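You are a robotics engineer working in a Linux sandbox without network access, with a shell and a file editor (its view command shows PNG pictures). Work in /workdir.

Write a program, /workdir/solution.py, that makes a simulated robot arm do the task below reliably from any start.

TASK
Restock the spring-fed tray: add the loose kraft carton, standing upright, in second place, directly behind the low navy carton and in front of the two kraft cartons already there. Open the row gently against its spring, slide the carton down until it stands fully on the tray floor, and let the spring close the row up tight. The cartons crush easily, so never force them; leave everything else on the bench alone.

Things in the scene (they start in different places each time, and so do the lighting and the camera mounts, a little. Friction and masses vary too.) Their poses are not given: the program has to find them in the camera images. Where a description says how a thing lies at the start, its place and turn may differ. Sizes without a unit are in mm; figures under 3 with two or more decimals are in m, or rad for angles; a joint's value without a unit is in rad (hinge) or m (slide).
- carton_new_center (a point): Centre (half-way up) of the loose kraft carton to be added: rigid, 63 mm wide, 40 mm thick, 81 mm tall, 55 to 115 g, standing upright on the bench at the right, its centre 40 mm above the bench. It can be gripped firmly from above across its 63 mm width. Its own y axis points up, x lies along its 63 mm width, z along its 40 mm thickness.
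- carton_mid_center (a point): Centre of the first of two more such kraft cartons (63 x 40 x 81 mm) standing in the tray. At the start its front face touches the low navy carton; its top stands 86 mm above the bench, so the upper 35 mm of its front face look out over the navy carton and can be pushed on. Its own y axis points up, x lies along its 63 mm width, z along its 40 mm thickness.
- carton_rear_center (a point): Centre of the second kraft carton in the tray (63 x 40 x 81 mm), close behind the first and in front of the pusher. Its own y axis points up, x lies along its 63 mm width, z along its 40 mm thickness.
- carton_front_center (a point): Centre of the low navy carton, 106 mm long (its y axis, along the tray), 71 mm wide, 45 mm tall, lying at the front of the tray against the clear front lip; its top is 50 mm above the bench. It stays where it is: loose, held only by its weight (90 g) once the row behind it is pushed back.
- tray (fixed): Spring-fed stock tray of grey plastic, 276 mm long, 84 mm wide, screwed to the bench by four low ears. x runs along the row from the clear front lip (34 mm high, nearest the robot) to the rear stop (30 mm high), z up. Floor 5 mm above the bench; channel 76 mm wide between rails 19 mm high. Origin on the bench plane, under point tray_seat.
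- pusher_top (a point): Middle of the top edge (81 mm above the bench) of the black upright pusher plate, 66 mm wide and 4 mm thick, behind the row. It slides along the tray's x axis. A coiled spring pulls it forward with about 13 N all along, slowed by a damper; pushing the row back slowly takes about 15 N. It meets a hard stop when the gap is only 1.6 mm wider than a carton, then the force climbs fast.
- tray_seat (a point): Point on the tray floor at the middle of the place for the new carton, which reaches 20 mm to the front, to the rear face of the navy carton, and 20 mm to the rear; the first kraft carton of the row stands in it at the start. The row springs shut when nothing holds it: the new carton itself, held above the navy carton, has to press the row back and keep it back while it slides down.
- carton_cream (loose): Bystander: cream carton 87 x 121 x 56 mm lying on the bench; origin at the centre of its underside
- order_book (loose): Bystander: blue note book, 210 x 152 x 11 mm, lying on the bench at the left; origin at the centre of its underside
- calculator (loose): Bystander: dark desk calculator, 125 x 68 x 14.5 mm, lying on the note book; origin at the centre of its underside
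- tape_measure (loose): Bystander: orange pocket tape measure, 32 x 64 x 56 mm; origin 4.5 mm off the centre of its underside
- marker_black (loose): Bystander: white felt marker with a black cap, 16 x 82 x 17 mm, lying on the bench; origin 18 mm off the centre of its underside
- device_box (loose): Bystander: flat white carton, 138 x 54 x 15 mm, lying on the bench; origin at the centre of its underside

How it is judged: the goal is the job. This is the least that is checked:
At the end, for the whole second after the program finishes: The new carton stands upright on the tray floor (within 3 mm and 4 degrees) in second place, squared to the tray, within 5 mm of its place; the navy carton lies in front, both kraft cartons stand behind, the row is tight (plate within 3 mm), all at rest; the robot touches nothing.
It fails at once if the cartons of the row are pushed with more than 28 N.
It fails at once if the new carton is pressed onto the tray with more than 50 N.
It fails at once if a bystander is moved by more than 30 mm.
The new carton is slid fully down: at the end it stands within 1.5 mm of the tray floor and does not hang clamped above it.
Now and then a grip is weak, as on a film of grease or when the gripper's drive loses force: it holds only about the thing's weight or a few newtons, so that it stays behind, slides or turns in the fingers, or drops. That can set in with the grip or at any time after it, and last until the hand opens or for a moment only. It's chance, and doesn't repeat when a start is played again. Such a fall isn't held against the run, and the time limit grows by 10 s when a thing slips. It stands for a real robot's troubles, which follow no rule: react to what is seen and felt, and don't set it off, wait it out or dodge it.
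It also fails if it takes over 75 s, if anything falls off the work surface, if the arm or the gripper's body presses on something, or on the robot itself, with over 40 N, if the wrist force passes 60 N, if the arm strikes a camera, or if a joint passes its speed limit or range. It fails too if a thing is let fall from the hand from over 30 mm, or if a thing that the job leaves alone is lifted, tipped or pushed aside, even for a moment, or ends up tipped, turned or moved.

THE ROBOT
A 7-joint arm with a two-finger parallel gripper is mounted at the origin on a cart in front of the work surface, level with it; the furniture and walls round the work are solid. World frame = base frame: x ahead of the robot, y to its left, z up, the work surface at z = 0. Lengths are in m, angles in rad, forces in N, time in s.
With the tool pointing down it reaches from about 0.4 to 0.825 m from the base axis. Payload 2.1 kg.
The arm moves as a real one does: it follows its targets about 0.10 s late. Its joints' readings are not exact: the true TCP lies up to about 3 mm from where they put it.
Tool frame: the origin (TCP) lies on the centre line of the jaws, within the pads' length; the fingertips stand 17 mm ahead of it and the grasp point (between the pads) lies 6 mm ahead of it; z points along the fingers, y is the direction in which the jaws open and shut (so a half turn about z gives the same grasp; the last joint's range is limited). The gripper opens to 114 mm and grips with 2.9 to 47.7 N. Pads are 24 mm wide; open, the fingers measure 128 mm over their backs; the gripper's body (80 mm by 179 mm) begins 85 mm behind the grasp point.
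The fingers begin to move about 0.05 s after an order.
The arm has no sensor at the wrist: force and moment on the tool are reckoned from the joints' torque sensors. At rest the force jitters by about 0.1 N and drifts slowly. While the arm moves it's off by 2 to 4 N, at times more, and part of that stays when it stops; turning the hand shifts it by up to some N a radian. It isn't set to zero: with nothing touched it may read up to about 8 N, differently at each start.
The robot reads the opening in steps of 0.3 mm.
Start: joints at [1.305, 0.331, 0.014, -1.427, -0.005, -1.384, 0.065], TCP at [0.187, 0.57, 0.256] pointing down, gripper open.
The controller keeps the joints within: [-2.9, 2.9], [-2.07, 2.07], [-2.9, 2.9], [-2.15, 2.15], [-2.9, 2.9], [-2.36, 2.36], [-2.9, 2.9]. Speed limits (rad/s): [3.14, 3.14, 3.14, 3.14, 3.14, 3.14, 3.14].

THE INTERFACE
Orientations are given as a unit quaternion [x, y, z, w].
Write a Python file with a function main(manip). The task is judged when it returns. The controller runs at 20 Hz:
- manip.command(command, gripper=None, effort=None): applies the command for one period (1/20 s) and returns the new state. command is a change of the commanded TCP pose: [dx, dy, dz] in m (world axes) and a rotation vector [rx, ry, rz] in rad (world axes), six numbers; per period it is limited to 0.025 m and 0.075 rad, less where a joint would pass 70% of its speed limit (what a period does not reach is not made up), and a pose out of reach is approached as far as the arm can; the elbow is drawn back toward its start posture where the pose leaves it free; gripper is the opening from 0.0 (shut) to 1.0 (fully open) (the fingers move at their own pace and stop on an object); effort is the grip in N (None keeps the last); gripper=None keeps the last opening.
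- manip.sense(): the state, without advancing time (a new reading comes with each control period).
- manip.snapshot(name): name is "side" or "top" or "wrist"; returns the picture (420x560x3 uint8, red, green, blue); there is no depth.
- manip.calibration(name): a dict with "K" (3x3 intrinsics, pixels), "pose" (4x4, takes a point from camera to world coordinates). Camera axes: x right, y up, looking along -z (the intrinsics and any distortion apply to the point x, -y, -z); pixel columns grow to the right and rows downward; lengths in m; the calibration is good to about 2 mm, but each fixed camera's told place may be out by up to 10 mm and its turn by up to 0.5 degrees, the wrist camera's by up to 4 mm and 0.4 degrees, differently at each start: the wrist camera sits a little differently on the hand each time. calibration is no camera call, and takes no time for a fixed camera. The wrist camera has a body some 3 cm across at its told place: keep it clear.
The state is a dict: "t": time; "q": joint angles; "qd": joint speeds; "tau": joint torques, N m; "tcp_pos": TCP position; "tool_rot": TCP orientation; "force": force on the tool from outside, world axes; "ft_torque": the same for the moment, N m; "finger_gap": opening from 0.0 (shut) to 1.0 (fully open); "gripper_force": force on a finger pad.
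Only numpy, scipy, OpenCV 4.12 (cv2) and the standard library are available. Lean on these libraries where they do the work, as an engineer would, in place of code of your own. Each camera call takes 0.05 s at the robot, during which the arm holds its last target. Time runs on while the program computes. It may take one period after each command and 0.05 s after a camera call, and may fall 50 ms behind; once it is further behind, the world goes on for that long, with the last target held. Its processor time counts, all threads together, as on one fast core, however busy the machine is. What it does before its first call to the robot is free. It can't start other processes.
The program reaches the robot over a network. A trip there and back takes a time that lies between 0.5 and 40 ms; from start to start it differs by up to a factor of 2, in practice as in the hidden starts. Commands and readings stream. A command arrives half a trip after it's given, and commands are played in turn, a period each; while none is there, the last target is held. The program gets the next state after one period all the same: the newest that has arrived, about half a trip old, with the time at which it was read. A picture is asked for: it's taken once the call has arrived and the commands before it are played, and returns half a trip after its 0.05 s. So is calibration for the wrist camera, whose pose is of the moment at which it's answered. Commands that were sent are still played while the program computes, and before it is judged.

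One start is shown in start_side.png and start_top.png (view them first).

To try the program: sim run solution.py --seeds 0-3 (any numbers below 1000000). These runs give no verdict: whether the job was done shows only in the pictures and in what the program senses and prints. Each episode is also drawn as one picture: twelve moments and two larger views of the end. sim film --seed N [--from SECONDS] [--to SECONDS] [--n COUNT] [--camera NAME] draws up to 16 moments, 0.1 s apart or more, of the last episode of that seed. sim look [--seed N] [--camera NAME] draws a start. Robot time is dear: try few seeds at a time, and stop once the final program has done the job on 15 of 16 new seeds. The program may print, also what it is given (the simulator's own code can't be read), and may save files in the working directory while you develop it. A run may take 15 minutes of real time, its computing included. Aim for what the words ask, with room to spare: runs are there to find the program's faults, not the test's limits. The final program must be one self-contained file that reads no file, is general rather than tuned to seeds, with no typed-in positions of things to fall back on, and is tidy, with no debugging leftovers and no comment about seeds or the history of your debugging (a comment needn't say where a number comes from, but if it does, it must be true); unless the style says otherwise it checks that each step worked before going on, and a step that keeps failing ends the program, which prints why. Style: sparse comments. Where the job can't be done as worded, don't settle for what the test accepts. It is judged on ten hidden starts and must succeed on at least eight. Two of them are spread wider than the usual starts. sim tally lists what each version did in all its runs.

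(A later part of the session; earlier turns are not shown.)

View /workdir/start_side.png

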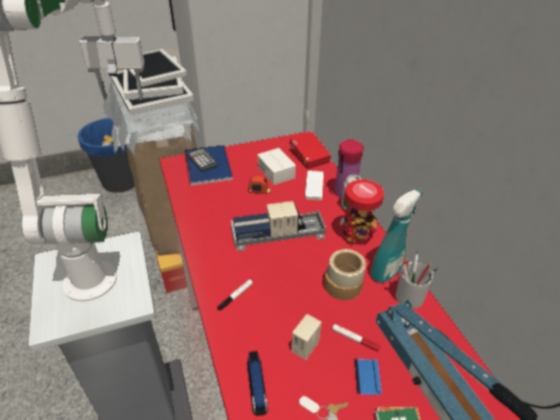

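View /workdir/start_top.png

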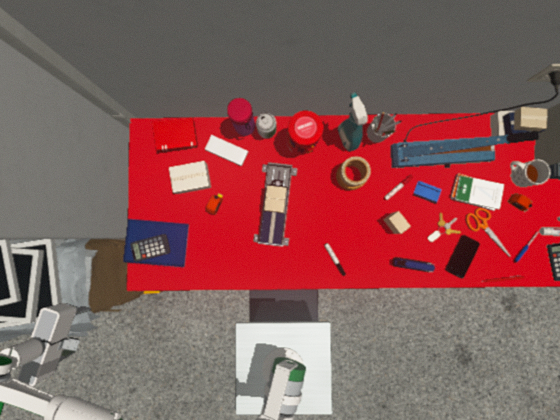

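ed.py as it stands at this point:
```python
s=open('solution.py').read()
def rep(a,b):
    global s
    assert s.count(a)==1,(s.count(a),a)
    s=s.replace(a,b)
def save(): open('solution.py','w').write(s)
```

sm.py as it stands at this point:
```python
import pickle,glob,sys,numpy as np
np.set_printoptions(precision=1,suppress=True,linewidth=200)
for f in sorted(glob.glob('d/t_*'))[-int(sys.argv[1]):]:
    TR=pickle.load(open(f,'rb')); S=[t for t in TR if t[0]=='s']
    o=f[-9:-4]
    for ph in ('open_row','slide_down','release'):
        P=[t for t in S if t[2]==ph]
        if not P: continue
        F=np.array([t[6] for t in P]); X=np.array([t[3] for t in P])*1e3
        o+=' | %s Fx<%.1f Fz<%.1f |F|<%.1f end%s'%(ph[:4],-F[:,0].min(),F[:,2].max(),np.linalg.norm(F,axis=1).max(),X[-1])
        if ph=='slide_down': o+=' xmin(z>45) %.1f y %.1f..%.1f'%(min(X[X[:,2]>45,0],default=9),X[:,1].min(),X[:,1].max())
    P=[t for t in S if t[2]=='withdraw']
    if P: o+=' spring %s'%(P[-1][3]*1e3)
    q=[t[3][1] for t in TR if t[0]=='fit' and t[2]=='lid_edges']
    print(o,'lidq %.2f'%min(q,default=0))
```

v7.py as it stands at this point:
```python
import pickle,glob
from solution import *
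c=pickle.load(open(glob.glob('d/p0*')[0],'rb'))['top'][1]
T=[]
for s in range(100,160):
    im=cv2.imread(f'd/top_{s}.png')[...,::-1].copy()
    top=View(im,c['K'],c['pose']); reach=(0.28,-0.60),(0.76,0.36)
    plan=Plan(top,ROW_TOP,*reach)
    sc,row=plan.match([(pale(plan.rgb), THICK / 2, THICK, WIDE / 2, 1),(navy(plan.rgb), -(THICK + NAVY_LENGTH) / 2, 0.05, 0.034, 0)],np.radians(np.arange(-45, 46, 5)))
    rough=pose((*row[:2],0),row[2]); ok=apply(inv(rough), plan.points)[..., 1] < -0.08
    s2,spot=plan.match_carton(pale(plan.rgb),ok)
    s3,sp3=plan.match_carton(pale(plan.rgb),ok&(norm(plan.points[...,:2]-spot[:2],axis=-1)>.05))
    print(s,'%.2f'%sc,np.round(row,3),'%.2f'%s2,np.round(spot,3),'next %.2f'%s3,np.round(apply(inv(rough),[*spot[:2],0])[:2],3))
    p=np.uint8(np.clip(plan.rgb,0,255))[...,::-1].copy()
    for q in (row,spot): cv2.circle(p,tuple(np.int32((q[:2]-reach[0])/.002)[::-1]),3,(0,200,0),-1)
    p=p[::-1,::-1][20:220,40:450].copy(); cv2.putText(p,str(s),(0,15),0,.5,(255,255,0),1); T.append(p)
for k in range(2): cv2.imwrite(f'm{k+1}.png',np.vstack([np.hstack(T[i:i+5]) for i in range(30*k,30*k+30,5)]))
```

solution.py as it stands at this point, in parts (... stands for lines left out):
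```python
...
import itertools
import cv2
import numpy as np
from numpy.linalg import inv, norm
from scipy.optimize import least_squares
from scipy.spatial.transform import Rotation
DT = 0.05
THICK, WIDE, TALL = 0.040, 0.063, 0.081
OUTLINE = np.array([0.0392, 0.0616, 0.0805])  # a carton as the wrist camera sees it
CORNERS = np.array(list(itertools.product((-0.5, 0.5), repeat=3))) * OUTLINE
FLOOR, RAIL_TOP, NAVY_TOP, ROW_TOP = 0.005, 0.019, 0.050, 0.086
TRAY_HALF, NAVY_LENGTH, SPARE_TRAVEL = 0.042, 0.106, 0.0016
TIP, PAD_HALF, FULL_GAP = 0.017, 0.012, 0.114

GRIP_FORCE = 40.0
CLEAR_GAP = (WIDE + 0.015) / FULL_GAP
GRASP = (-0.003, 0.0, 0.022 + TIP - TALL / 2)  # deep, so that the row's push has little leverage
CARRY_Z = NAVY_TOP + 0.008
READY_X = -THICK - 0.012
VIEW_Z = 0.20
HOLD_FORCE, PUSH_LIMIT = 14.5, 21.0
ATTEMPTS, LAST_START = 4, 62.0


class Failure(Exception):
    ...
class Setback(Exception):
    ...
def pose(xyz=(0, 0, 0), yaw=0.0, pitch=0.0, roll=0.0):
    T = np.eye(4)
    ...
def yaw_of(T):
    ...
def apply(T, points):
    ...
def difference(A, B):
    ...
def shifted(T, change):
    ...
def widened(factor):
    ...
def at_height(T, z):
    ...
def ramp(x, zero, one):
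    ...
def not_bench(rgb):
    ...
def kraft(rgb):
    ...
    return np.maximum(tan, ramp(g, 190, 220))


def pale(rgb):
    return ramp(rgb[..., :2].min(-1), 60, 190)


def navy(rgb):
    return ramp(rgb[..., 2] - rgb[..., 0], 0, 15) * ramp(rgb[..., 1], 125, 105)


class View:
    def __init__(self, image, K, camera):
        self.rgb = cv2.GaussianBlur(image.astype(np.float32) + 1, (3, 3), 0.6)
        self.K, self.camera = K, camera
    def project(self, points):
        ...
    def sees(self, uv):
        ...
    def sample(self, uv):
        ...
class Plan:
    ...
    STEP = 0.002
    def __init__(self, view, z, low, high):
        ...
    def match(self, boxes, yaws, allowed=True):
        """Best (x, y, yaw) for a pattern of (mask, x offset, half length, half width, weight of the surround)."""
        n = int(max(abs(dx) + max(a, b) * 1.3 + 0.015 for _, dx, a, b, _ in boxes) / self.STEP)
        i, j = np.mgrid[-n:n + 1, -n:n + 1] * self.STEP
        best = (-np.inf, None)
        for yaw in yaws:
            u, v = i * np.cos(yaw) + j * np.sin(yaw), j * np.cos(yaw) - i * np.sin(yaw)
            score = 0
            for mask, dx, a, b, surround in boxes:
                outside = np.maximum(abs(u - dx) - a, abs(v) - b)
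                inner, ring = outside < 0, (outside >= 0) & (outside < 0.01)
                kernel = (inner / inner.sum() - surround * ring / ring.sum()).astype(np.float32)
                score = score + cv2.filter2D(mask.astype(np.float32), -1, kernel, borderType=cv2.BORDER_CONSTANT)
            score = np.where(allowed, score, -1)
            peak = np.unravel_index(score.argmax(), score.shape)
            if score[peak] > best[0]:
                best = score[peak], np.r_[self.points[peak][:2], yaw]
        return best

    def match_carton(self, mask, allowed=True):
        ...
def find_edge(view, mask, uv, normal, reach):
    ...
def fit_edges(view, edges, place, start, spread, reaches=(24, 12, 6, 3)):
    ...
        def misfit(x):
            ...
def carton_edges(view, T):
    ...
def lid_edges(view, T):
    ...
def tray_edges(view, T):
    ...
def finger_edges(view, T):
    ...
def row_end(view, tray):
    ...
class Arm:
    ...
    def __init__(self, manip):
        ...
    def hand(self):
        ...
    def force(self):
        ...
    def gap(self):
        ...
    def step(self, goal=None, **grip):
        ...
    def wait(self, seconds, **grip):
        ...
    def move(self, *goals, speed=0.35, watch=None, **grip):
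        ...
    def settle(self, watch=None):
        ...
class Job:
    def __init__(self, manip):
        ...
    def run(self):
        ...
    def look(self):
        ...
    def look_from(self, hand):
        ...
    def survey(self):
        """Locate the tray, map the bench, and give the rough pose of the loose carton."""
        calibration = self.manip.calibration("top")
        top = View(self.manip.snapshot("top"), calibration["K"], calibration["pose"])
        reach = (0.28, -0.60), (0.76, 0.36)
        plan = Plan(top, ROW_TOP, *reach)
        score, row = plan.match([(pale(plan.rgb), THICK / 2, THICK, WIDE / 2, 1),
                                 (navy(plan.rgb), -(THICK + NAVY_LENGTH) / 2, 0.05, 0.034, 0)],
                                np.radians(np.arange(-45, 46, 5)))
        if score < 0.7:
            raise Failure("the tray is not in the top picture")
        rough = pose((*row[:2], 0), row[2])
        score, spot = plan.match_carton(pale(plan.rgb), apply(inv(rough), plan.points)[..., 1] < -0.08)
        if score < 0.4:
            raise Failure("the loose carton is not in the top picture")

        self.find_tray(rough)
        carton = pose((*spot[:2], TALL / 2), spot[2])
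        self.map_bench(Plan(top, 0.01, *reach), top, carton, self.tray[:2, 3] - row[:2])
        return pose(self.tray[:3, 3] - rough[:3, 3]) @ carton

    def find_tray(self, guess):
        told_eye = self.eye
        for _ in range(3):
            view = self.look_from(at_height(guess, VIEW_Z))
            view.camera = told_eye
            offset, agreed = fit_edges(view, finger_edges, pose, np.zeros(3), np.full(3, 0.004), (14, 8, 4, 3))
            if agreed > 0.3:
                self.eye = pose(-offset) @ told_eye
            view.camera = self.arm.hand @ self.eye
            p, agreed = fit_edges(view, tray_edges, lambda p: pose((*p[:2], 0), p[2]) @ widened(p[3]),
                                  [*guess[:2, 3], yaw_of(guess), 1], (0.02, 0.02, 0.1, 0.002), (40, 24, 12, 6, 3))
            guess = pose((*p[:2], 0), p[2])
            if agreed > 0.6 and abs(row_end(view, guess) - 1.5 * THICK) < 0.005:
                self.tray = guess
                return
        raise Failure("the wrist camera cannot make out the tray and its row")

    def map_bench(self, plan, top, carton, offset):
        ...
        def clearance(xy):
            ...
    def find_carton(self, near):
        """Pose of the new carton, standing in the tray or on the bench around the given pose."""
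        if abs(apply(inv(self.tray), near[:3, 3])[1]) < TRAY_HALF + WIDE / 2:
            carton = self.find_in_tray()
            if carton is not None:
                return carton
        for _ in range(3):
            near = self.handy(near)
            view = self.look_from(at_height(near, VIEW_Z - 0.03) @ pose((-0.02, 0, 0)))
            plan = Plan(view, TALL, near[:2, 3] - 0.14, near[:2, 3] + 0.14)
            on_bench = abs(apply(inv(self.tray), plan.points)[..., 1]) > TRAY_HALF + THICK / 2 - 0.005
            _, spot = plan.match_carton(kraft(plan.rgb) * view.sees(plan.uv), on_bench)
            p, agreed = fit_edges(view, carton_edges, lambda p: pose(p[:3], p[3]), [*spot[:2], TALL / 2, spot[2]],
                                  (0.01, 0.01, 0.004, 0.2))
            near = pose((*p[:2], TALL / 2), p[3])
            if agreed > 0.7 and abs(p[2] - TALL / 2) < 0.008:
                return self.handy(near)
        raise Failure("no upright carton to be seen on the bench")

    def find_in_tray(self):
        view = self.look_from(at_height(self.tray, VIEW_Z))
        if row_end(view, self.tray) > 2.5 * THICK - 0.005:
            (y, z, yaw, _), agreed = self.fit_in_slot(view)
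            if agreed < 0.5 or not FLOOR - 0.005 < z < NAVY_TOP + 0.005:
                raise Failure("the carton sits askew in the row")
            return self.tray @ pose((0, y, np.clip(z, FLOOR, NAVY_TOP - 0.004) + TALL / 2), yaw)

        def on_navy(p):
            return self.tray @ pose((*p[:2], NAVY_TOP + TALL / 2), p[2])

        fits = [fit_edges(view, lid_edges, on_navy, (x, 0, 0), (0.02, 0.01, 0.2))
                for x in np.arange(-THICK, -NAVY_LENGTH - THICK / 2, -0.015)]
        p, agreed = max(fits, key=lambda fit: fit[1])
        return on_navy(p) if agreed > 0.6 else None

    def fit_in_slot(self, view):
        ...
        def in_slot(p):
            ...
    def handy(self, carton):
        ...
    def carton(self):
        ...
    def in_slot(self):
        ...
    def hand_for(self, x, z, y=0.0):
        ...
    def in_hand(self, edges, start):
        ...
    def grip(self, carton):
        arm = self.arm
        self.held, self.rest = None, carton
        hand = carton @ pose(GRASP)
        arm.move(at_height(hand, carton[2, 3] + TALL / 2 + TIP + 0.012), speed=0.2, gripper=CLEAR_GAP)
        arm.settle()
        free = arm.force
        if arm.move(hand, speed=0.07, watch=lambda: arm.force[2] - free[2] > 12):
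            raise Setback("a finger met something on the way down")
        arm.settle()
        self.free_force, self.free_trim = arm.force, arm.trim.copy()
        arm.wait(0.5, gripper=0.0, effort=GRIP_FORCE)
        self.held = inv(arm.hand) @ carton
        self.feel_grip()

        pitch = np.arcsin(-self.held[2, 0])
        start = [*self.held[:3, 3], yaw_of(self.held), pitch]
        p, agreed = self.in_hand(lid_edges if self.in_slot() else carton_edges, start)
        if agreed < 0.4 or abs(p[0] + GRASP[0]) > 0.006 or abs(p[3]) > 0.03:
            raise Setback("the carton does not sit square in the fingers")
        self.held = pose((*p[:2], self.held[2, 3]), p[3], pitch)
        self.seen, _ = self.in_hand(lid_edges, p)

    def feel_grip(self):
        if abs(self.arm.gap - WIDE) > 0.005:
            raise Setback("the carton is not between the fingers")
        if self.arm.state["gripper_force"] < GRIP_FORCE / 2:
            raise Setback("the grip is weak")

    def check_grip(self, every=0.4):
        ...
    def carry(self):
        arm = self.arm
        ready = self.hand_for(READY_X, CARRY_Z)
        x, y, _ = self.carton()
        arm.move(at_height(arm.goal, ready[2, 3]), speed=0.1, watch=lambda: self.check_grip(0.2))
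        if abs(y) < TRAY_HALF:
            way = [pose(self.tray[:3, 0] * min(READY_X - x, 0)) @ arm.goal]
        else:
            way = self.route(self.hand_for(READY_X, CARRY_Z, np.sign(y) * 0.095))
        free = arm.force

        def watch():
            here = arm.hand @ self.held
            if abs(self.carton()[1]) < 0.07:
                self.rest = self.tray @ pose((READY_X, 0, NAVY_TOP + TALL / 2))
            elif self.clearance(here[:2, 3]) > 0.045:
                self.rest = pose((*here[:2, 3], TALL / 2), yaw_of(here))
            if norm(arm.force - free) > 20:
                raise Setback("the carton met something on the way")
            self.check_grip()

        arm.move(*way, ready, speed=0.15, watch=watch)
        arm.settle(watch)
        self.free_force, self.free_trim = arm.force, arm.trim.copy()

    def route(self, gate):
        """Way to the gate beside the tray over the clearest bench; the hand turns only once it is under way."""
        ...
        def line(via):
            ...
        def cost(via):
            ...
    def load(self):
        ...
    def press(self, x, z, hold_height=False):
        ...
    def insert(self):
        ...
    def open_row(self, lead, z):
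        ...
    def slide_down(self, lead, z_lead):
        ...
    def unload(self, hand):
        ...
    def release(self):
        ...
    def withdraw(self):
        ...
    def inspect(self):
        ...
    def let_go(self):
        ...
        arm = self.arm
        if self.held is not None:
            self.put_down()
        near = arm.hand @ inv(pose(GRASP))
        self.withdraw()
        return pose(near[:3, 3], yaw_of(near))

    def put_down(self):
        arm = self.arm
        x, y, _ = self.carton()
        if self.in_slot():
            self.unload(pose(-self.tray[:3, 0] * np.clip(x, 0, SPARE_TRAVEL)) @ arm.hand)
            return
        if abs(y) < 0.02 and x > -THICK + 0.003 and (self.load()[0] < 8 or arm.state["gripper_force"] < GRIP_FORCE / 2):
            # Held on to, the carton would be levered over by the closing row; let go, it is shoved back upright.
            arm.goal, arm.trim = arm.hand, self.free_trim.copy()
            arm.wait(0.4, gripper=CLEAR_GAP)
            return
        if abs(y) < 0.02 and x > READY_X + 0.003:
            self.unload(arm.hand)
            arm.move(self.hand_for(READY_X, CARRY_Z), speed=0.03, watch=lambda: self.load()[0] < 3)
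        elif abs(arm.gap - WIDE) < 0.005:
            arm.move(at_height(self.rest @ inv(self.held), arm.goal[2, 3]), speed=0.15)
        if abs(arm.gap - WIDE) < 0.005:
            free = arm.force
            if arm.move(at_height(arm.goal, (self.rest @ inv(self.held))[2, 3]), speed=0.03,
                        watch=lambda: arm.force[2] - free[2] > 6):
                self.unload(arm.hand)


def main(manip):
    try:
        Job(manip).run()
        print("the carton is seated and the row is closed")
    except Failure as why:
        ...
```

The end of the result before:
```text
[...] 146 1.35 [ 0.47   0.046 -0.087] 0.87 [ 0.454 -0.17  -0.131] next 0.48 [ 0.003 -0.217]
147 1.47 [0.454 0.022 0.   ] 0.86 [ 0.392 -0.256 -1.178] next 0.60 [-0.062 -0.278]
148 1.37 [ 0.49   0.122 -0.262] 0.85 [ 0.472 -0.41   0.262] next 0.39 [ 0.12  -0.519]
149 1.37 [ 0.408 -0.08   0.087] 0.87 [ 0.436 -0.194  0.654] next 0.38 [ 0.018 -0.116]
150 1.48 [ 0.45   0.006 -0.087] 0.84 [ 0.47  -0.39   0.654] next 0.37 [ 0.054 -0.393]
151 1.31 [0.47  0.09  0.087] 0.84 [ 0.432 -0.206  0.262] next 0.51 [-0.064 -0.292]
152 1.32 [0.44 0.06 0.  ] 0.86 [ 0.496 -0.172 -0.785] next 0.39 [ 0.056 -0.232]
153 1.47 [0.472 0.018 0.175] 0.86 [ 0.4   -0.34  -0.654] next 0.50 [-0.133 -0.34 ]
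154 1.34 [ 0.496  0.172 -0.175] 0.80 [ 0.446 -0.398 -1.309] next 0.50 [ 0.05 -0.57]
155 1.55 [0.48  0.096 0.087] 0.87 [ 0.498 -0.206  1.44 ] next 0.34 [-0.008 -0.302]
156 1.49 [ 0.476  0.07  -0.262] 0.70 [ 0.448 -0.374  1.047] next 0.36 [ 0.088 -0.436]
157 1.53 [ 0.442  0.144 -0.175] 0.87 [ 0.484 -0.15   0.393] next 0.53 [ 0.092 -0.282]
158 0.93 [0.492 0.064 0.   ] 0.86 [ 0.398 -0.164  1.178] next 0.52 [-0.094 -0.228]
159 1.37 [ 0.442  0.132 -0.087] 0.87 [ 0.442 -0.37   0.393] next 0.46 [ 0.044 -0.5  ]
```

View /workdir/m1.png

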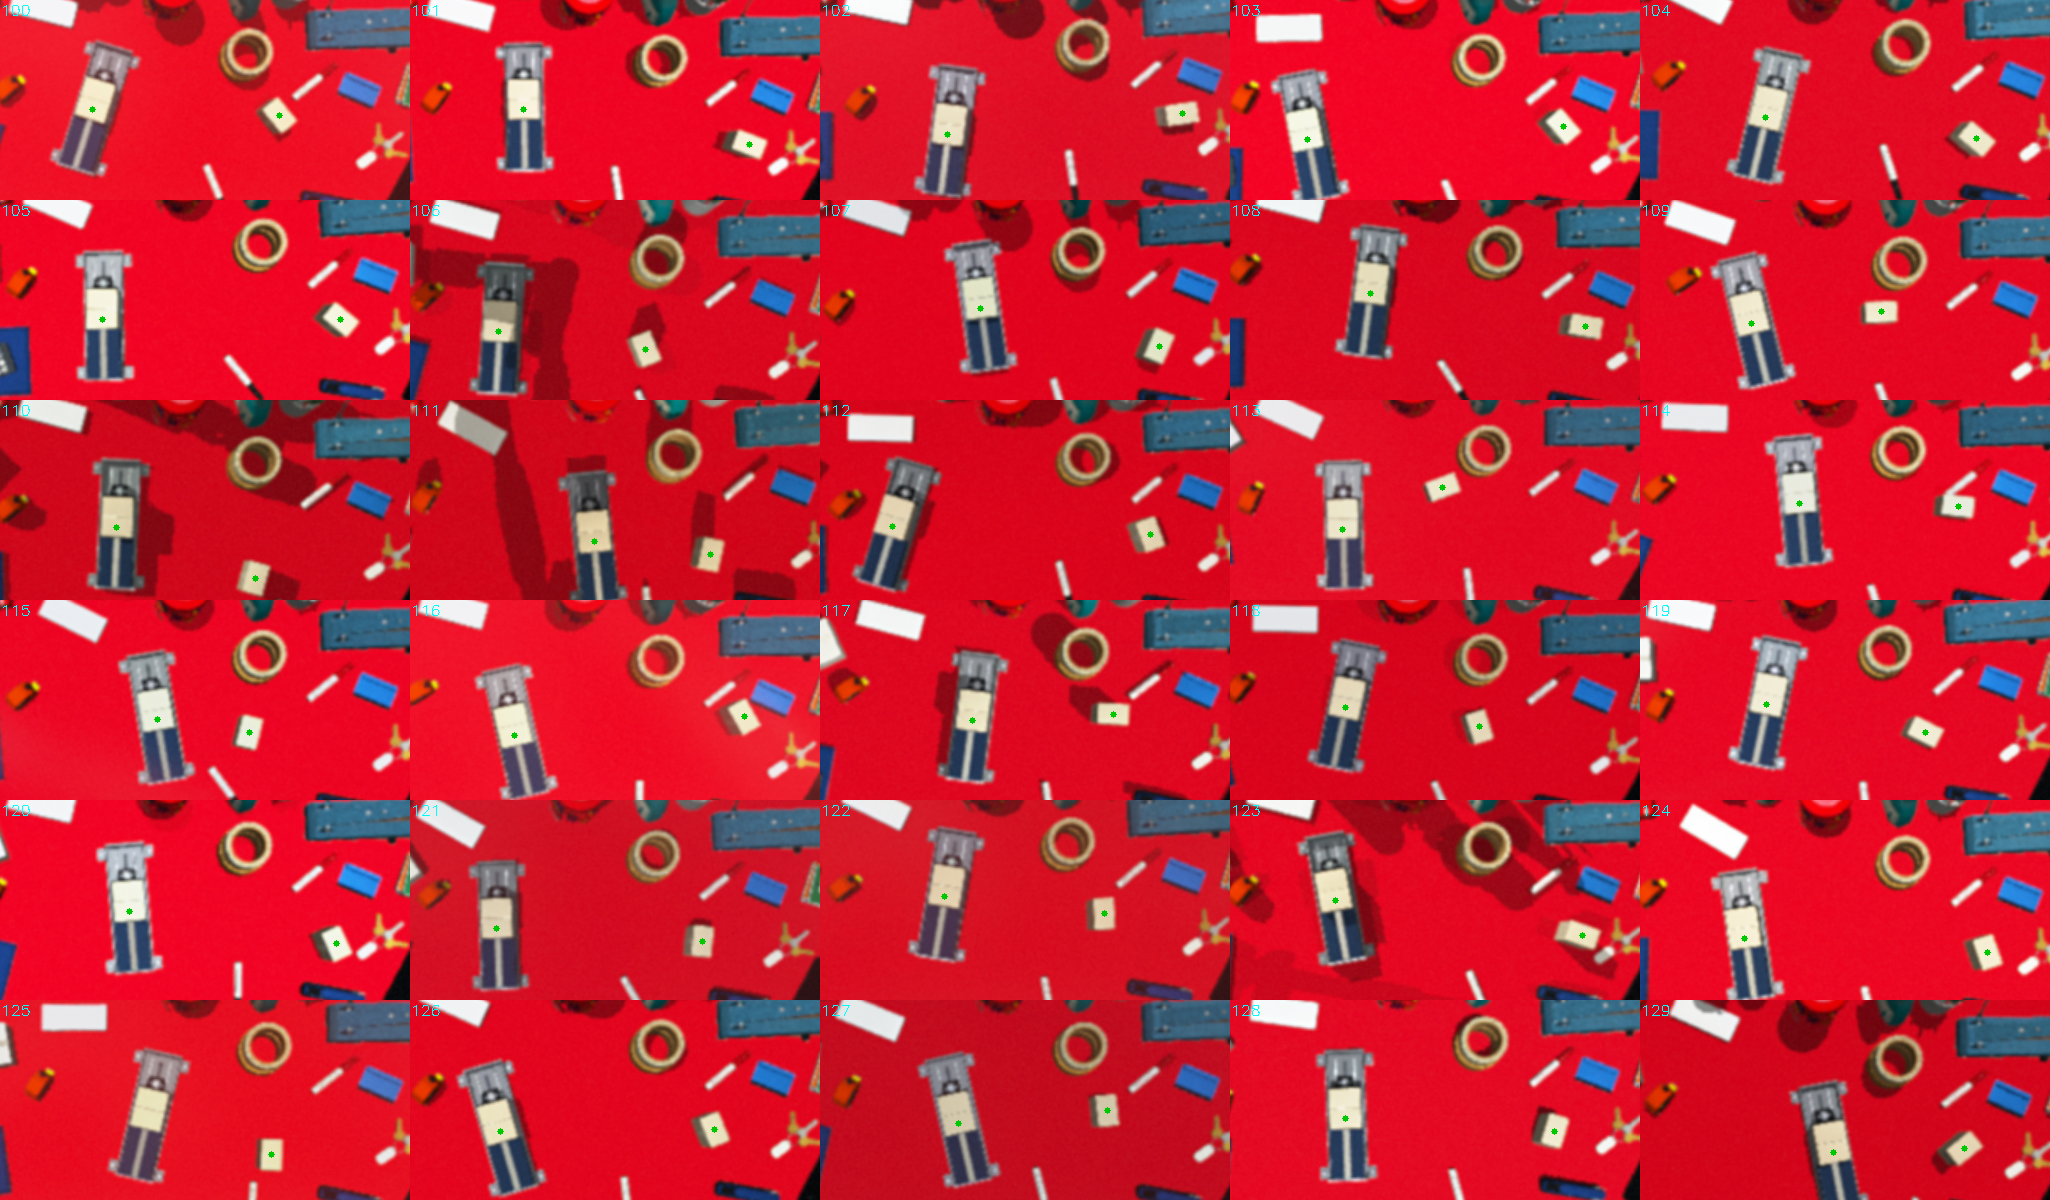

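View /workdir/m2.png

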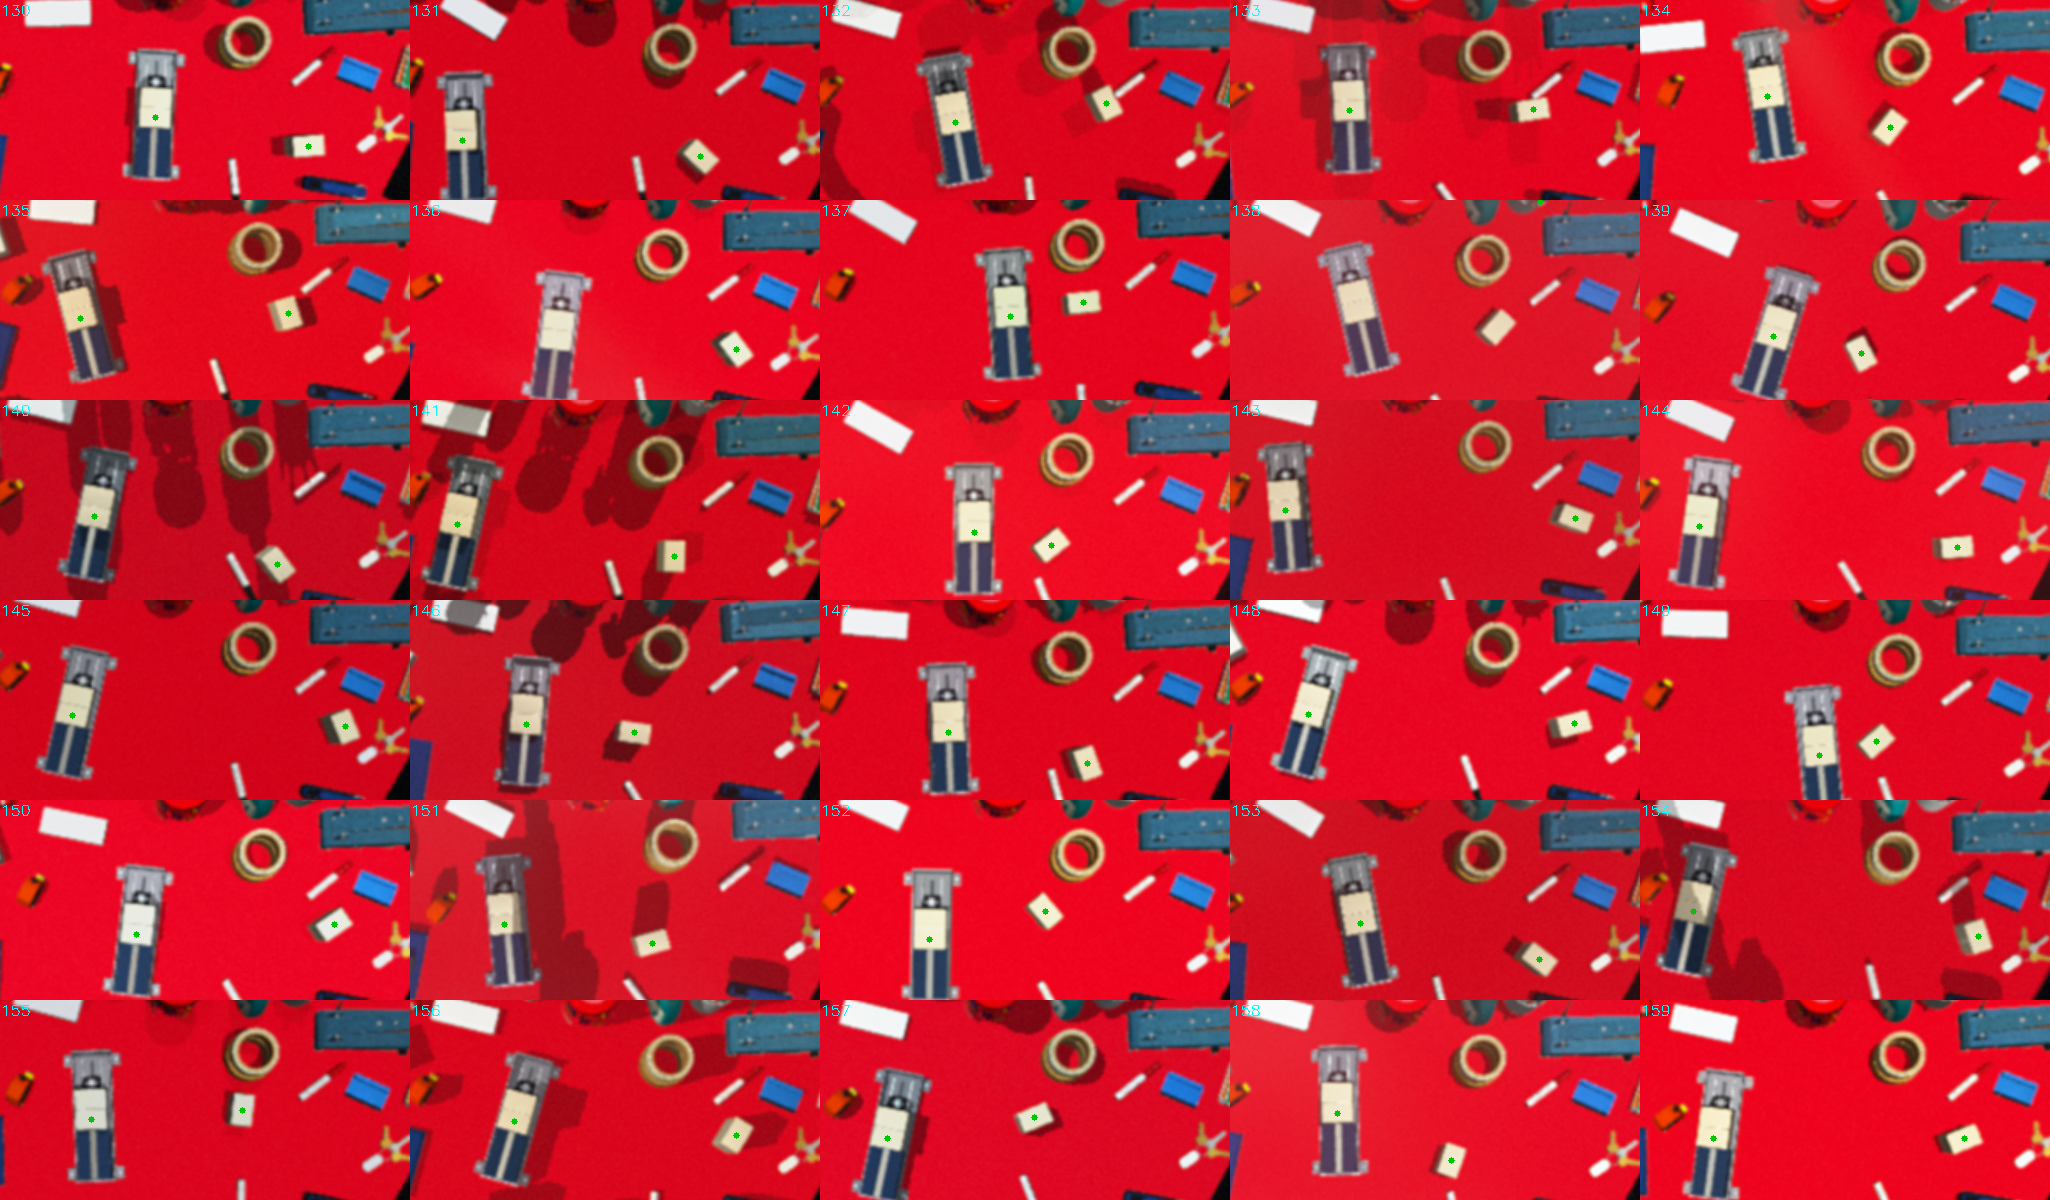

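```bash
cd /workdir; python3 - <<'E'
from ed import *
rep('''def navy(rgb):
    return ramp(rgb[..., 2] - rgb[..., 0], 0, 15) * ramp(rgb[..., 1], 125, 105)
''','''def navy(rgb):
    return ramp(rgb[..., 2] / rgb[..., 0], 0.5, 0.8) * ramp(rgb[..., 1], 125, 105)
''')
rep("borderType=cv2.BORDER_CONSTANT","borderType=cv2.BORDER_REPLICATE")
rep('''        n = int(max(abs(dx) + max(a, b) * 1.3 + 0.015 for _, dx, a, b, _ in boxes) / self.STEP)''','''        n = int(max(np.hypot(abs(dx) + a + 0.01, b + 0.01) for _, dx, a, b, _ in boxes) / self.STEP)''')
rep('''0.05, 0.034, 0)],
''','''0.05, 0.034, 0),
                                 (not_bench(plan.rgb), 0, 0.135, TRAY_HALF + 0.004, 1)],
''')
rep("if score < 0.7:","if score < 1.2:")
save()
E
sed -i 's/0.05, 0.034, 0)\]/0.05, 0.034, 0),(not_bench(plan.rgb), 0, 0.135, TRAY_HALF + 0.004, 1)]/; s/^    print(s,/    r2=plan.match([(pale(plan.rgb), THICK \/ 2, THICK, WIDE \/ 2, 1),(navy(plan.rgb), -(THICK + NAVY_LENGTH) \/ 2, 0.05, 0.034, 0),(not_bench(plan.rgb), 0, 0.135, TRAY_HALF + 0.004, 1)],np.radians(np.arange(-45, 46, 15)),norm(plan.points[...,:2]-row[:2],axis=-1)>.1)[0]\n    print(s,"%.2f"%r2,/' v7.py; time python3 v7.py
```

```text
100 1.13 2.23 [ 0.5    0.094 -0.262] 0.85 [ 0.488 -0.28  -0.916] next 0.42 [ 0.085 -0.364]
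101 1.27 2.12 [0.5   0.052 0.   ] 0.87 [ 0.43  -0.4   -0.393] next 0.47 [-0.07  -0.452]
102 1.09 2.23 [ 0.45   0.022 -0.087] 0.84 [ 0.492 -0.446  0.131] next 0.38 [ 0.083 -0.463]
103 1.32 2.18 [0.44  0.124 0.262] 0.83 [ 0.466 -0.388 -0.785] next 0.50 [-0.107 -0.501]
104 1.25 2.06 [ 0.484  0.026 -0.175] 0.77 [ 0.442 -0.394 -0.785] next 0.41 [ 0.032 -0.421]
105 1.08 2.13 [0.482 0.074 0.087] 0.84 [ 0.48  -0.402 -0.654] next 0.38 [-0.043 -0.474]
106 1.45 2.13 [ 0.458  0.1   -0.087] 0.80 [ 0.42  -0.192 -1.178] next 0.47 [-0.012 -0.294]
107 1.12 2.18 [ 0.502 -0.044  0.175] 0.84 [ 0.426 -0.4    1.178] next 0.36 [-0.137 -0.337]
108 1.18 2.30 [ 0.532 -0.002 -0.087] 0.85 [ 0.466 -0.432 -0.131] next 0.37 [-0.028 -0.434]
109 1.36 2.15 [0.474 0.056 0.262] 0.84 [ 0.496 -0.204  0.131] next 0.48 [-0.046 -0.257]
110 1.45 2.31 [0.464 0.044 0.   ] 0.74 [ 0.362 -0.232  1.309] next 0.36 [-0.102 -0.276]
111 1.19 2.26 [ 0.438 -0.09   0.087] 0.82 [ 0.41  -0.322  1.309] next 0.37 [-0.048 -0.229]
112 1.17 2.31 [ 0.466  0.134 -0.262] 0.80 [ 0.45  -0.382 -1.178] next 0.37 [ 0.118 -0.503]
113 1.15 2.14 [0.462 0.052 0.087] 0.88 [ 0.544 -0.146  0.393] next 0.46 [ 0.064 -0.204]
114 1.12 2.12 [ 0.514 -0.042  0.087] 0.79 [ 0.506 -0.358 -0.131] next 0.38 [-0.036 -0.314]
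115 1.12 2.13 [ 0.48  -0.036  0.175] 0.86 [ 0.454 -0.22   1.309] next 0.37 [-0.058 -0.177]
116 1.21 2.07 [0.448 0.07  0.262] 0.83 [ 0.486 -0.39  -1.047] next 0.46 [-0.082 -0.454]
117 1.05 2.22 [ 0.478 -0.026 -0.175] 0.85 [ 0.49  -0.308 -0.131] next 0.38 [ 0.061 -0.276]
118 1.09 2.35 [ 0.504  0.048 -0.175] 0.86 [ 0.466 -0.22  -1.309] next 0.48 [ 0.009 -0.271]
119 1.20 2.14 [ 0.51   0.026 -0.175] 0.83 [ 0.454 -0.292 -0.393] next 0.48 [ 0.    -0.323]
120 1.35 1.99 [0.498 0.02  0.087] 0.85 [ 0.432 -0.394 -1.178] next 0.46 [-0.102 -0.407]
121 1.18 2.31 [0.464 0.104 0.087] 0.81 [ 0.436 -0.306  1.44 ] next 0.45 [-0.064 -0.406]
122 1.10 2.29 [ 0.528  0.03  -0.175] 0.83 [ 0.492 -0.29  -1.571] next 0.46 [ 0.02  -0.321]
123 1.16 2.27 [0.52  0.07  0.175] 0.71 [ 0.448 -0.426 -0.262] next 0.39 [-0.157 -0.476]
124 1.27 2.07 [0.444 0.07  0.175] 0.81 [ 0.414 -0.416 -1.309] next 0.52 [-0.114 -0.473]
125 1.15 2.22 [ 0.482 -0.016 -0.175] 0.85 [ 0.41  -0.264  1.44 ] next 0.36 [-0.028 -0.257]
126 1.31 2.21 [0.456 0.098 0.349] 0.82 [ 0.46  -0.33  -1.178] next 0.49 [-0.143 -0.404]
127 1.19 2.21 [0.474 0.002 0.262] 0.83 [ 0.498 -0.296 -1.44 ] next 0.35 [-0.054 -0.294]
128 1.23 2.15 [0.482 0.048 0.087] 0.83 [ 0.456 -0.37   1.309] next 0.38 [-0.062 -0.414]
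129 1.28 2.32 [ 0.416 -0.108  0.175] 0.85 [ 0.422 -0.37   0.654] next 0.36 [-0.04  -0.259]
130 1.26 2.27 [ 0.484 -0.032 -0.087] 0.88 [ 0.426 -0.338  0.131] next 0.46 [-0.031 -0.31 ]
131 1.20 2.27 [0.438 0.174 0.087] 0.86 [ 0.406 -0.302 -0.785] next 0.58 [-0.073 -0.471]
132 1.17 2.27 [0.474 0.008 0.175] 0.80 [ 0.512 -0.294 -1.047] next 0.47 [-0.015 -0.304]
133 1.24 2.30 [0.498 0.04  0.087] 0.83 [ 0.5   -0.328  0.131] next 0.36 [-0.03  -0.367]
134 1.24 2.18 [0.526 0.024 0.175] 0.85 [ 0.464 -0.222  0.916] next 0.40 [-0.104 -0.231]
135 1.12 2.30 [0.482 0.118 0.262] 0.75 [ 0.492 -0.298 -1.309] next 0.36 [-0.098 -0.404]
136 1.20 2.09 [ 0.44  -0.012 -0.087] 0.87 [ 0.42  -0.374 -0.916] next 0.45 [ 0.012 -0.362]
137 1.26 2.27 [ 0.486 -0.104  0.087] 0.88 [ 0.514 -0.248  0.131] next 0.36 [ 0.015 -0.146]
138 1.10 2.13 [0.496 0.022 0.262] 0.85 [ 0.464 -0.258  0.785] next 0.37 [-0.103 -0.262]
139 1.35 2.20 [ 0.446  0.012 -0.262] 0.86 [ 0.412 -0.164 -1.047] next 0.55 [ 0.013 -0.179]
140 1.20 2.35 [ 0.486  0.09  -0.175] 0.79 [ 0.39  -0.276 -0.916] next 0.48 [-0.031 -0.377]
141 1.29 2.26 [ 0.47   0.182 -0.175] 0.80 [ 0.406 -0.25  -1.571] next 0.48 [ 0.012 -0.437]
142 1.20 2.08 [ 0.456 -0.032  0.   ] 0.86 [ 0.428 -0.184  0.654] next 0.47 [-0.028 -0.152]
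143 1.17 2.28 [0.498 0.166 0.087] 0.83 [ 0.482 -0.412 -0.393] next 0.35 [-0.066 -0.574]
144 1.28 2.20 [ 0.468  0.158 -0.087] 0.86 [ 0.424 -0.356  0.131] next 0.46 [ 0.001 -0.516]
145 1.37 2.29 [ 0.49   0.132 -0.175] 0.87 [ 0.466 -0.412 -1.178] next 0.48 [ 0.071 -0.54 ]
146 1.29 2.27 [ 0.472  0.048 -0.087] 0.87 [ 0.454 -0.17  -0.131] next 0.45 [ 0.001 -0.219]
147 1.22 2.24 [0.456 0.022 0.087] 0.86 [ 0.392 -0.256 -1.178] next 0.48 [-0.088 -0.271]
148 1.17 2.13 [ 0.49   0.12  -0.262] 0.85 [ 0.472 -0.41   0.262] next 0.39 [ 0.12  -0.517]
149 1.29 2.10 [ 0.41  -0.082  0.087] 0.87 [ 0.436 -0.194  0.654] next 0.38 [ 0.016 -0.114]
150 1.13 2.20 [ 0.452  0.006 -0.087] 0.84 [ 0.47  -0.39   0.654] next 0.37 [ 0.052 -0.393]
151 1.30 2.22 [0.472 0.088 0.087] 0.84 [ 0.432 -0.206  0.262] next 0.41 [-0.065 -0.289]
152 1.19 2.03 [0.44  0.062 0.   ] 0.86 [ 0.496 -0.172 -0.785] next 0.39 [ 0.056 -0.234]
153 1.24 2.29 [0.474 0.018 0.175] 0.86 [ 0.4   -0.34  -0.654] next 0.47 [-0.135 -0.34 ]
154 1.33 2.13 [ 0.496  0.172 -0.175] 0.80 [ 0.446 -0.398 -1.309] next 0.46 [ 0.05 -0.57]
155 1.15 2.28 [0.48  0.096 0.087] 0.87 [ 0.498 -0.206  1.44 ] next 0.34 [-0.008 -0.302]
156 1.25 2.28 [ 0.476  0.07  -0.262] 0.70 [ 0.448 -0.374  1.047] next 0.36 [ 0.088 -0.436]
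157 1.13 2.27 [ 0.442  0.142 -0.175] 0.87 [ 0.484 -0.15   0.393] next 0.47 [ 0.092 -0.28 ]
158 1.29 2.10 [0.494 0.064 0.   ] 0.86 [ 0.398 -0.164  1.178] next 0.49 [-0.096 -0.228]
159 1.10 2.10 [ 0.444  0.132 -0.087] 0.87 [ 0.442 -0.37   0.393] next 0.39 [ 0.042 -0.5  ]

real	1m12.007s
user	1m12.299s
sys	0m0.337s
```

```bash
cd /workdir; python3 - <<'E'
from ed import *
rep("if score < 1.2:","if score < 1.5:")
rep("CARRY_Z = NAVY_TOP + 0.008","CARRY_Z, PUSH_Z = 0.064, NAVY_TOP + 0.008")
a=s.index("        for _ in range(3):\n            near = self.handy"); b=s.index("    def find_in_tray")
rep(s[a:b],'''        carton, low, high = near, near[:2, 3] - 0.11, near[:2, 3] + 0.11
        for z in (VIEW_Z - 0.03, VIEW_Z, VIEW_Z + 0.03):
            view = self.look_from(at_height(self.handy(carton), z) @ pose((-0.02, 0, 0)))
            plan = Plan(view, TALL, low, high)
            x, y, _ = np.moveaxis(apply(inv(self.tray), plan.points), -1, 0)
            on_bench = (abs(y) > TRAY_HALF + 0.015) | (x < -NAVY_LENGTH - THICK)
            _, spot = plan.match_carton(kraft(plan.rgb) * view.sees(plan.uv), on_bench)
            p, agreed = fit_edges(view, carton_edges, lambda p: pose(p[:3], p[3]), [*spot[:2], TALL / 2, spot[2]],
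                                  (0.01, 0.01, 0.004, 0.2))
            if agreed > 0.7 and abs(p[2] - TALL / 2) < 0.008:
                return self.handy(pose((*p[:2], TALL / 2), p[3]))
            carton = pose((*spot[:2], TALL / 2), spot[2])
        raise Failure("no upright carton to be seen on the bench")

''')
a=s.index("        ready = self.hand_for(READY_X, CARRY_Z)"); b=s.index("        free = arm.force\n\n        def watch")
rep(s[a:b],'''        x, y, _ = self.carton()
        on_navy = abs(y) < TRAY_HALF and x > -NAVY_LENGTH - THICK
        lifted = at_height(arm.goal, self.hand_for(x, PUSH_Z if on_navy else CARRY_Z)[2, 3])
        arm.move(lifted, speed=0.1, watch=lambda: self.check_grip(0.2))
        if on_navy:
            way = [pose(self.tray[:3, 0] * min(READY_X - x, 0)) @ arm.goal]
        else:
            way = self.route(self.hand_for(READY_X, CARRY_Z, np.copysign(0.095, y)))
''')
rep("arm.move(*way, ready, speed=0.15","arm.move(*way, self.hand_for(READY_X, PUSH_Z), speed=0.15")
a=s.index("    def put_down"); b=s.index("def main")
rep(s[a:b],'''    def put_down(self):
        arm = self.arm
        x, y, _ = self.carton()
        at_row = abs(y) < 0.02 and x > -THICK - 0.002
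        if self.in_slot():
            self.unload(pose(-self.tray[:3, 0] * np.clip(x, 0, SPARE_TRAVEL)) @ arm.hand)
            return
        if at_row and (self.load()[0] < 8 or arm.state["gripper_force"] < GRIP_FORCE / 2):
            # Held on to, the carton would be levered over by the closing row; let go, it is shoved back upright.
            arm.goal, arm.trim = arm.hand, self.free_trim.copy()
            return
        if at_row:
            arm.move(at_height(arm.goal, self.hand_for(x, PUSH_Z)[2, 3]), speed=0.03)
            self.unload(self.hand_for(-THICK, PUSH_Z))
        above = at_height(self.rest @ inv(self.held), arm.goal[2, 3])
        if self.empty() or arm.move(above, speed=0.15, watch=self.empty):
            return
        free = arm.force
        arm.move(self.rest @ inv(self.held), speed=0.035, watch=lambda: self.empty() or arm.force[2] - free[2] > 6)
        self.unload(arm.hand)


''')
rep('''    def feel_grip(self):
        if abs(self.arm.gap - WIDE) > 0.005:''','''    def empty(self):
        return abs(self.arm.gap - WIDE) > 0.005

    def feel_grip(self):
        if self.empty():''')
save()
E
cat solution.py dbg.py rec.py > run1.py; for s in 149 138 116 106; do sim run run1.py --seeds $s | grep -v lid_edges; done; python3 sm.py 4
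```

```text
seed 149: ran (30.7 s, 0.53 s of it while the program computed)
  peaks (forces smoothed over 0.04 s; joint_speed as a share of its limit): {'wrist_N': 25.96, 'joint_speed': 0.49}
  printed:
    3.6 finger_edges [-0.0009  0.0012  0.0052] 0.93
    3.6 tray_edges [ 0.4434 -0.0943  0.1513  0.9913] 0.95
    row_end 0.06
    5.1 carton_edges [ 0.4777 -0.2092  0.0409  0.7665] 1.0
    8.7 carton_edges [ 0.0031  0.0006 -0.0001 -0.0003 -0.0005] 0.97
    row_end 0.1
    the carton is seated and the row is closed
    /workdir/d/r_179921733151.pkl
    [(3.6, 'find_carton'), (5.1, 'grip'), (8.7, 'carry'), (13.3, 'open_row'), (18.8, 'slide_down'), (25.1, 'release'), (26.7, 'withdraw'), (28.4, 'inspect')]
seed 149 drawn, picture: /workdir/pics/film_19_149.png
1 run
seed 138: ran (30.52 s, 0.46 s of it while the program computed)
  peaks (forces smoothed over 0.04 s; joint_speed as a share of its limit): {'wrist_N': 23.24, 'joint_speed': 0.42}
  printed:
    3.4 finger_edges [0.0012 0.0049 0.0024] 0.93
    3.4 tray_edges [0.5346 0.0164 0.2678 0.9979] 0.94
    row_end 0.06
    5.1 carton_edges [ 0.5098 -0.2712  0.0412  0.8599] 1.0
    8.8 carton_edges [ 0.0024  0.0003 -0.0003 -0.0003 -0.0023] 0.98
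    row_end 0.1
    the carton is seated and the row is closed
    /workdir/d/r_179921739364.pkl
    [(3.4, 'find_carton'), (5.1, 'grip'), (8.8, 'carry'), (13.5, 'open_row'), (18.6, 'slide_down'), (25.0, 'release'), (26.5, 'withdraw'), (28.2, 'inspect')]
seed 138 drawn, picture: /workdir/pics/film_20_138.png
1 run
seed 116: ran (33.37 s, 0.45 s of it while the program computed)
  peaks (forces smoothed over 0.04 s; joint_speed as a share of its limit): {'wrist_N': 21.09, 'joint_speed': 0.28}
  printed:
    3.1 finger_edges [0.0029 0.0022 0.0009] 0.98
    3.1 tray_edges [0.4823 0.0436 0.2737 0.9957] 0.97
    row_end 0.06
    5.3 carton_edges [ 0.5417 -0.4168  0.0416 -1.0112] 1.0
    9.5 carton_edges [ 0.0017  0.0002 -0.0011 -0.0054 -0.0045] 1.0
    row_end 0.0995
    the carton is seated and the row is closed
    /workdir/d/r_179921748367.pkl
    [(3.1, 'find_carton'), (5.3, 'grip'), (9.5, 'carry'), (16.5, 'open_row'), (21.5, 'slide_down'), (27.8, 'release'), (29.3, 'withdraw'), (31.0, 'inspect')]
seed 116 drawn, picture: /workdir/pics/film_21_116.png
1 run
seed 106: ran (43.39 s, 0.42 s of it while the program computed)
  peaks (forces smoothed over 0.04 s; joint_speed as a share of its limit): {'wrist_N': 1.32, 'joint_speed': 0.21}
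  printed:
    3.1 finger_edges [-0.0001 -0.0004  0.0033] 0.98
    3.1 tray_edges [ 0.4909  0.0788 -0.0145  0.9927] 0.88
    row_end 0.0605
    5.1 carton_edges [ 0.4672 -0.2201  0.0404 -1.149 ] 1.0
    8.9 carton_edges [ 0.0026  0.0001  0.0009  0.0035 -0.004 ] 0.81
    9.7 s: the carton slipped in the fingers
    15.4 carton_edges [ 0.4676 -0.2201  0.0398 -1.1538] 1.0
    18.8 carton_edges [ 0.003   0.0001  0.0001 -0.0001 -0.0052] 0.81
    19.4 s: the carton slipped in the fingers
    24.6 carton_edges [ 0.4678 -0.2198  0.0398 -1.154 ] 1.0
    28.0 carton_edges [ 0.0033  0.0001  0.0002  0.0009 -0.0035] 0.81
    28.7 s: the carton slipped in the fingers
    33.8 carton_edges [ 0.4679 -0.2195  0.0399 -1.1577] 1.0
    37.2 carton_edges [ 0.0033  0.0001  0.0002  0.0003 -0.0037] 0.81
    37.9 s: the carton slipped in the fingers
    stopped: the carton was not seated in 4 attempts
    /workdir/d/r_179921755775.pkl
    [(3.1, 'find_carton'), (5.1, 'grip'), (8.9, 'carry'), (9.7, 'let_go'), (9.7, 'put_down'), (12.7, 'withdraw'), (14.4, 'find_carton'), (15.4, 'grip'), (18.8, 'carry'), (19.4, 'let_go'), (19.4, 'put_down'), (21.9, 'withdraw'), (23.6, 'find_carton'), (24.6, 'grip'), (28.0, 'carry'), (28.7, 'let_go'), (28.7, 'put_down'), (31.1, 'withdraw'), (32.9, 'find_carton'), (33.8, 'grip'), (37.2, 'carry'), (37.9, 'let_go'), (37.9, 'put_down'), (40.3, 'withdraw')]
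seed 106 drawn, picture: /workdir/pics/film_22_106.png
1 run
33151 | open Fx<18.5 Fz<5.7 |F|<19.5 end[ 2.5 -1.2 58. ] | slid Fx<17.9 Fz<19.5 |F|<24.3 end[2.2 0.8 4.9] xmin(z>45) 2.2 y -2.1..0.8 | rele Fx<15.4 Fz<22.7 |F|<27.5 end[0.1 0.6 4.9] spring [1.2 0.5 5.2] lidq 0.89
39364 | open Fx<15.7 Fz<5.4 |F|<16.1 end[ 2.2 -0.5 58.3] | slid Fx<16.9 Fz<16.0 |F|<22.0 end[1.9 1.5 4.9] xmin(z>45) 1.8 y -3.6..1.5 | rele Fx<15.9 Fz<18.0 |F|<23.9 end[-0.3  1.2  4.9] spring [3.4 0.2 5.4] lidq 0.93
48367 | open Fx<18.3 Fz<5.0 |F|<18.6 end[ 1.1 -0.3 57.8] | slid Fx<17.7 Fz<15.5 |F|<22.9 end[0.8 1.  4.6] xmin(z>45) 0.8 y -3.1..1.2 | rele Fx<17.6 Fz<17.0 |F|<24.5 end[-1.2  0.9  4.6] spring [1.1 0.5 4.8] lidq 0.96
55775 spring [ -18.7 -298.2    0.1] lidq 0.66
```

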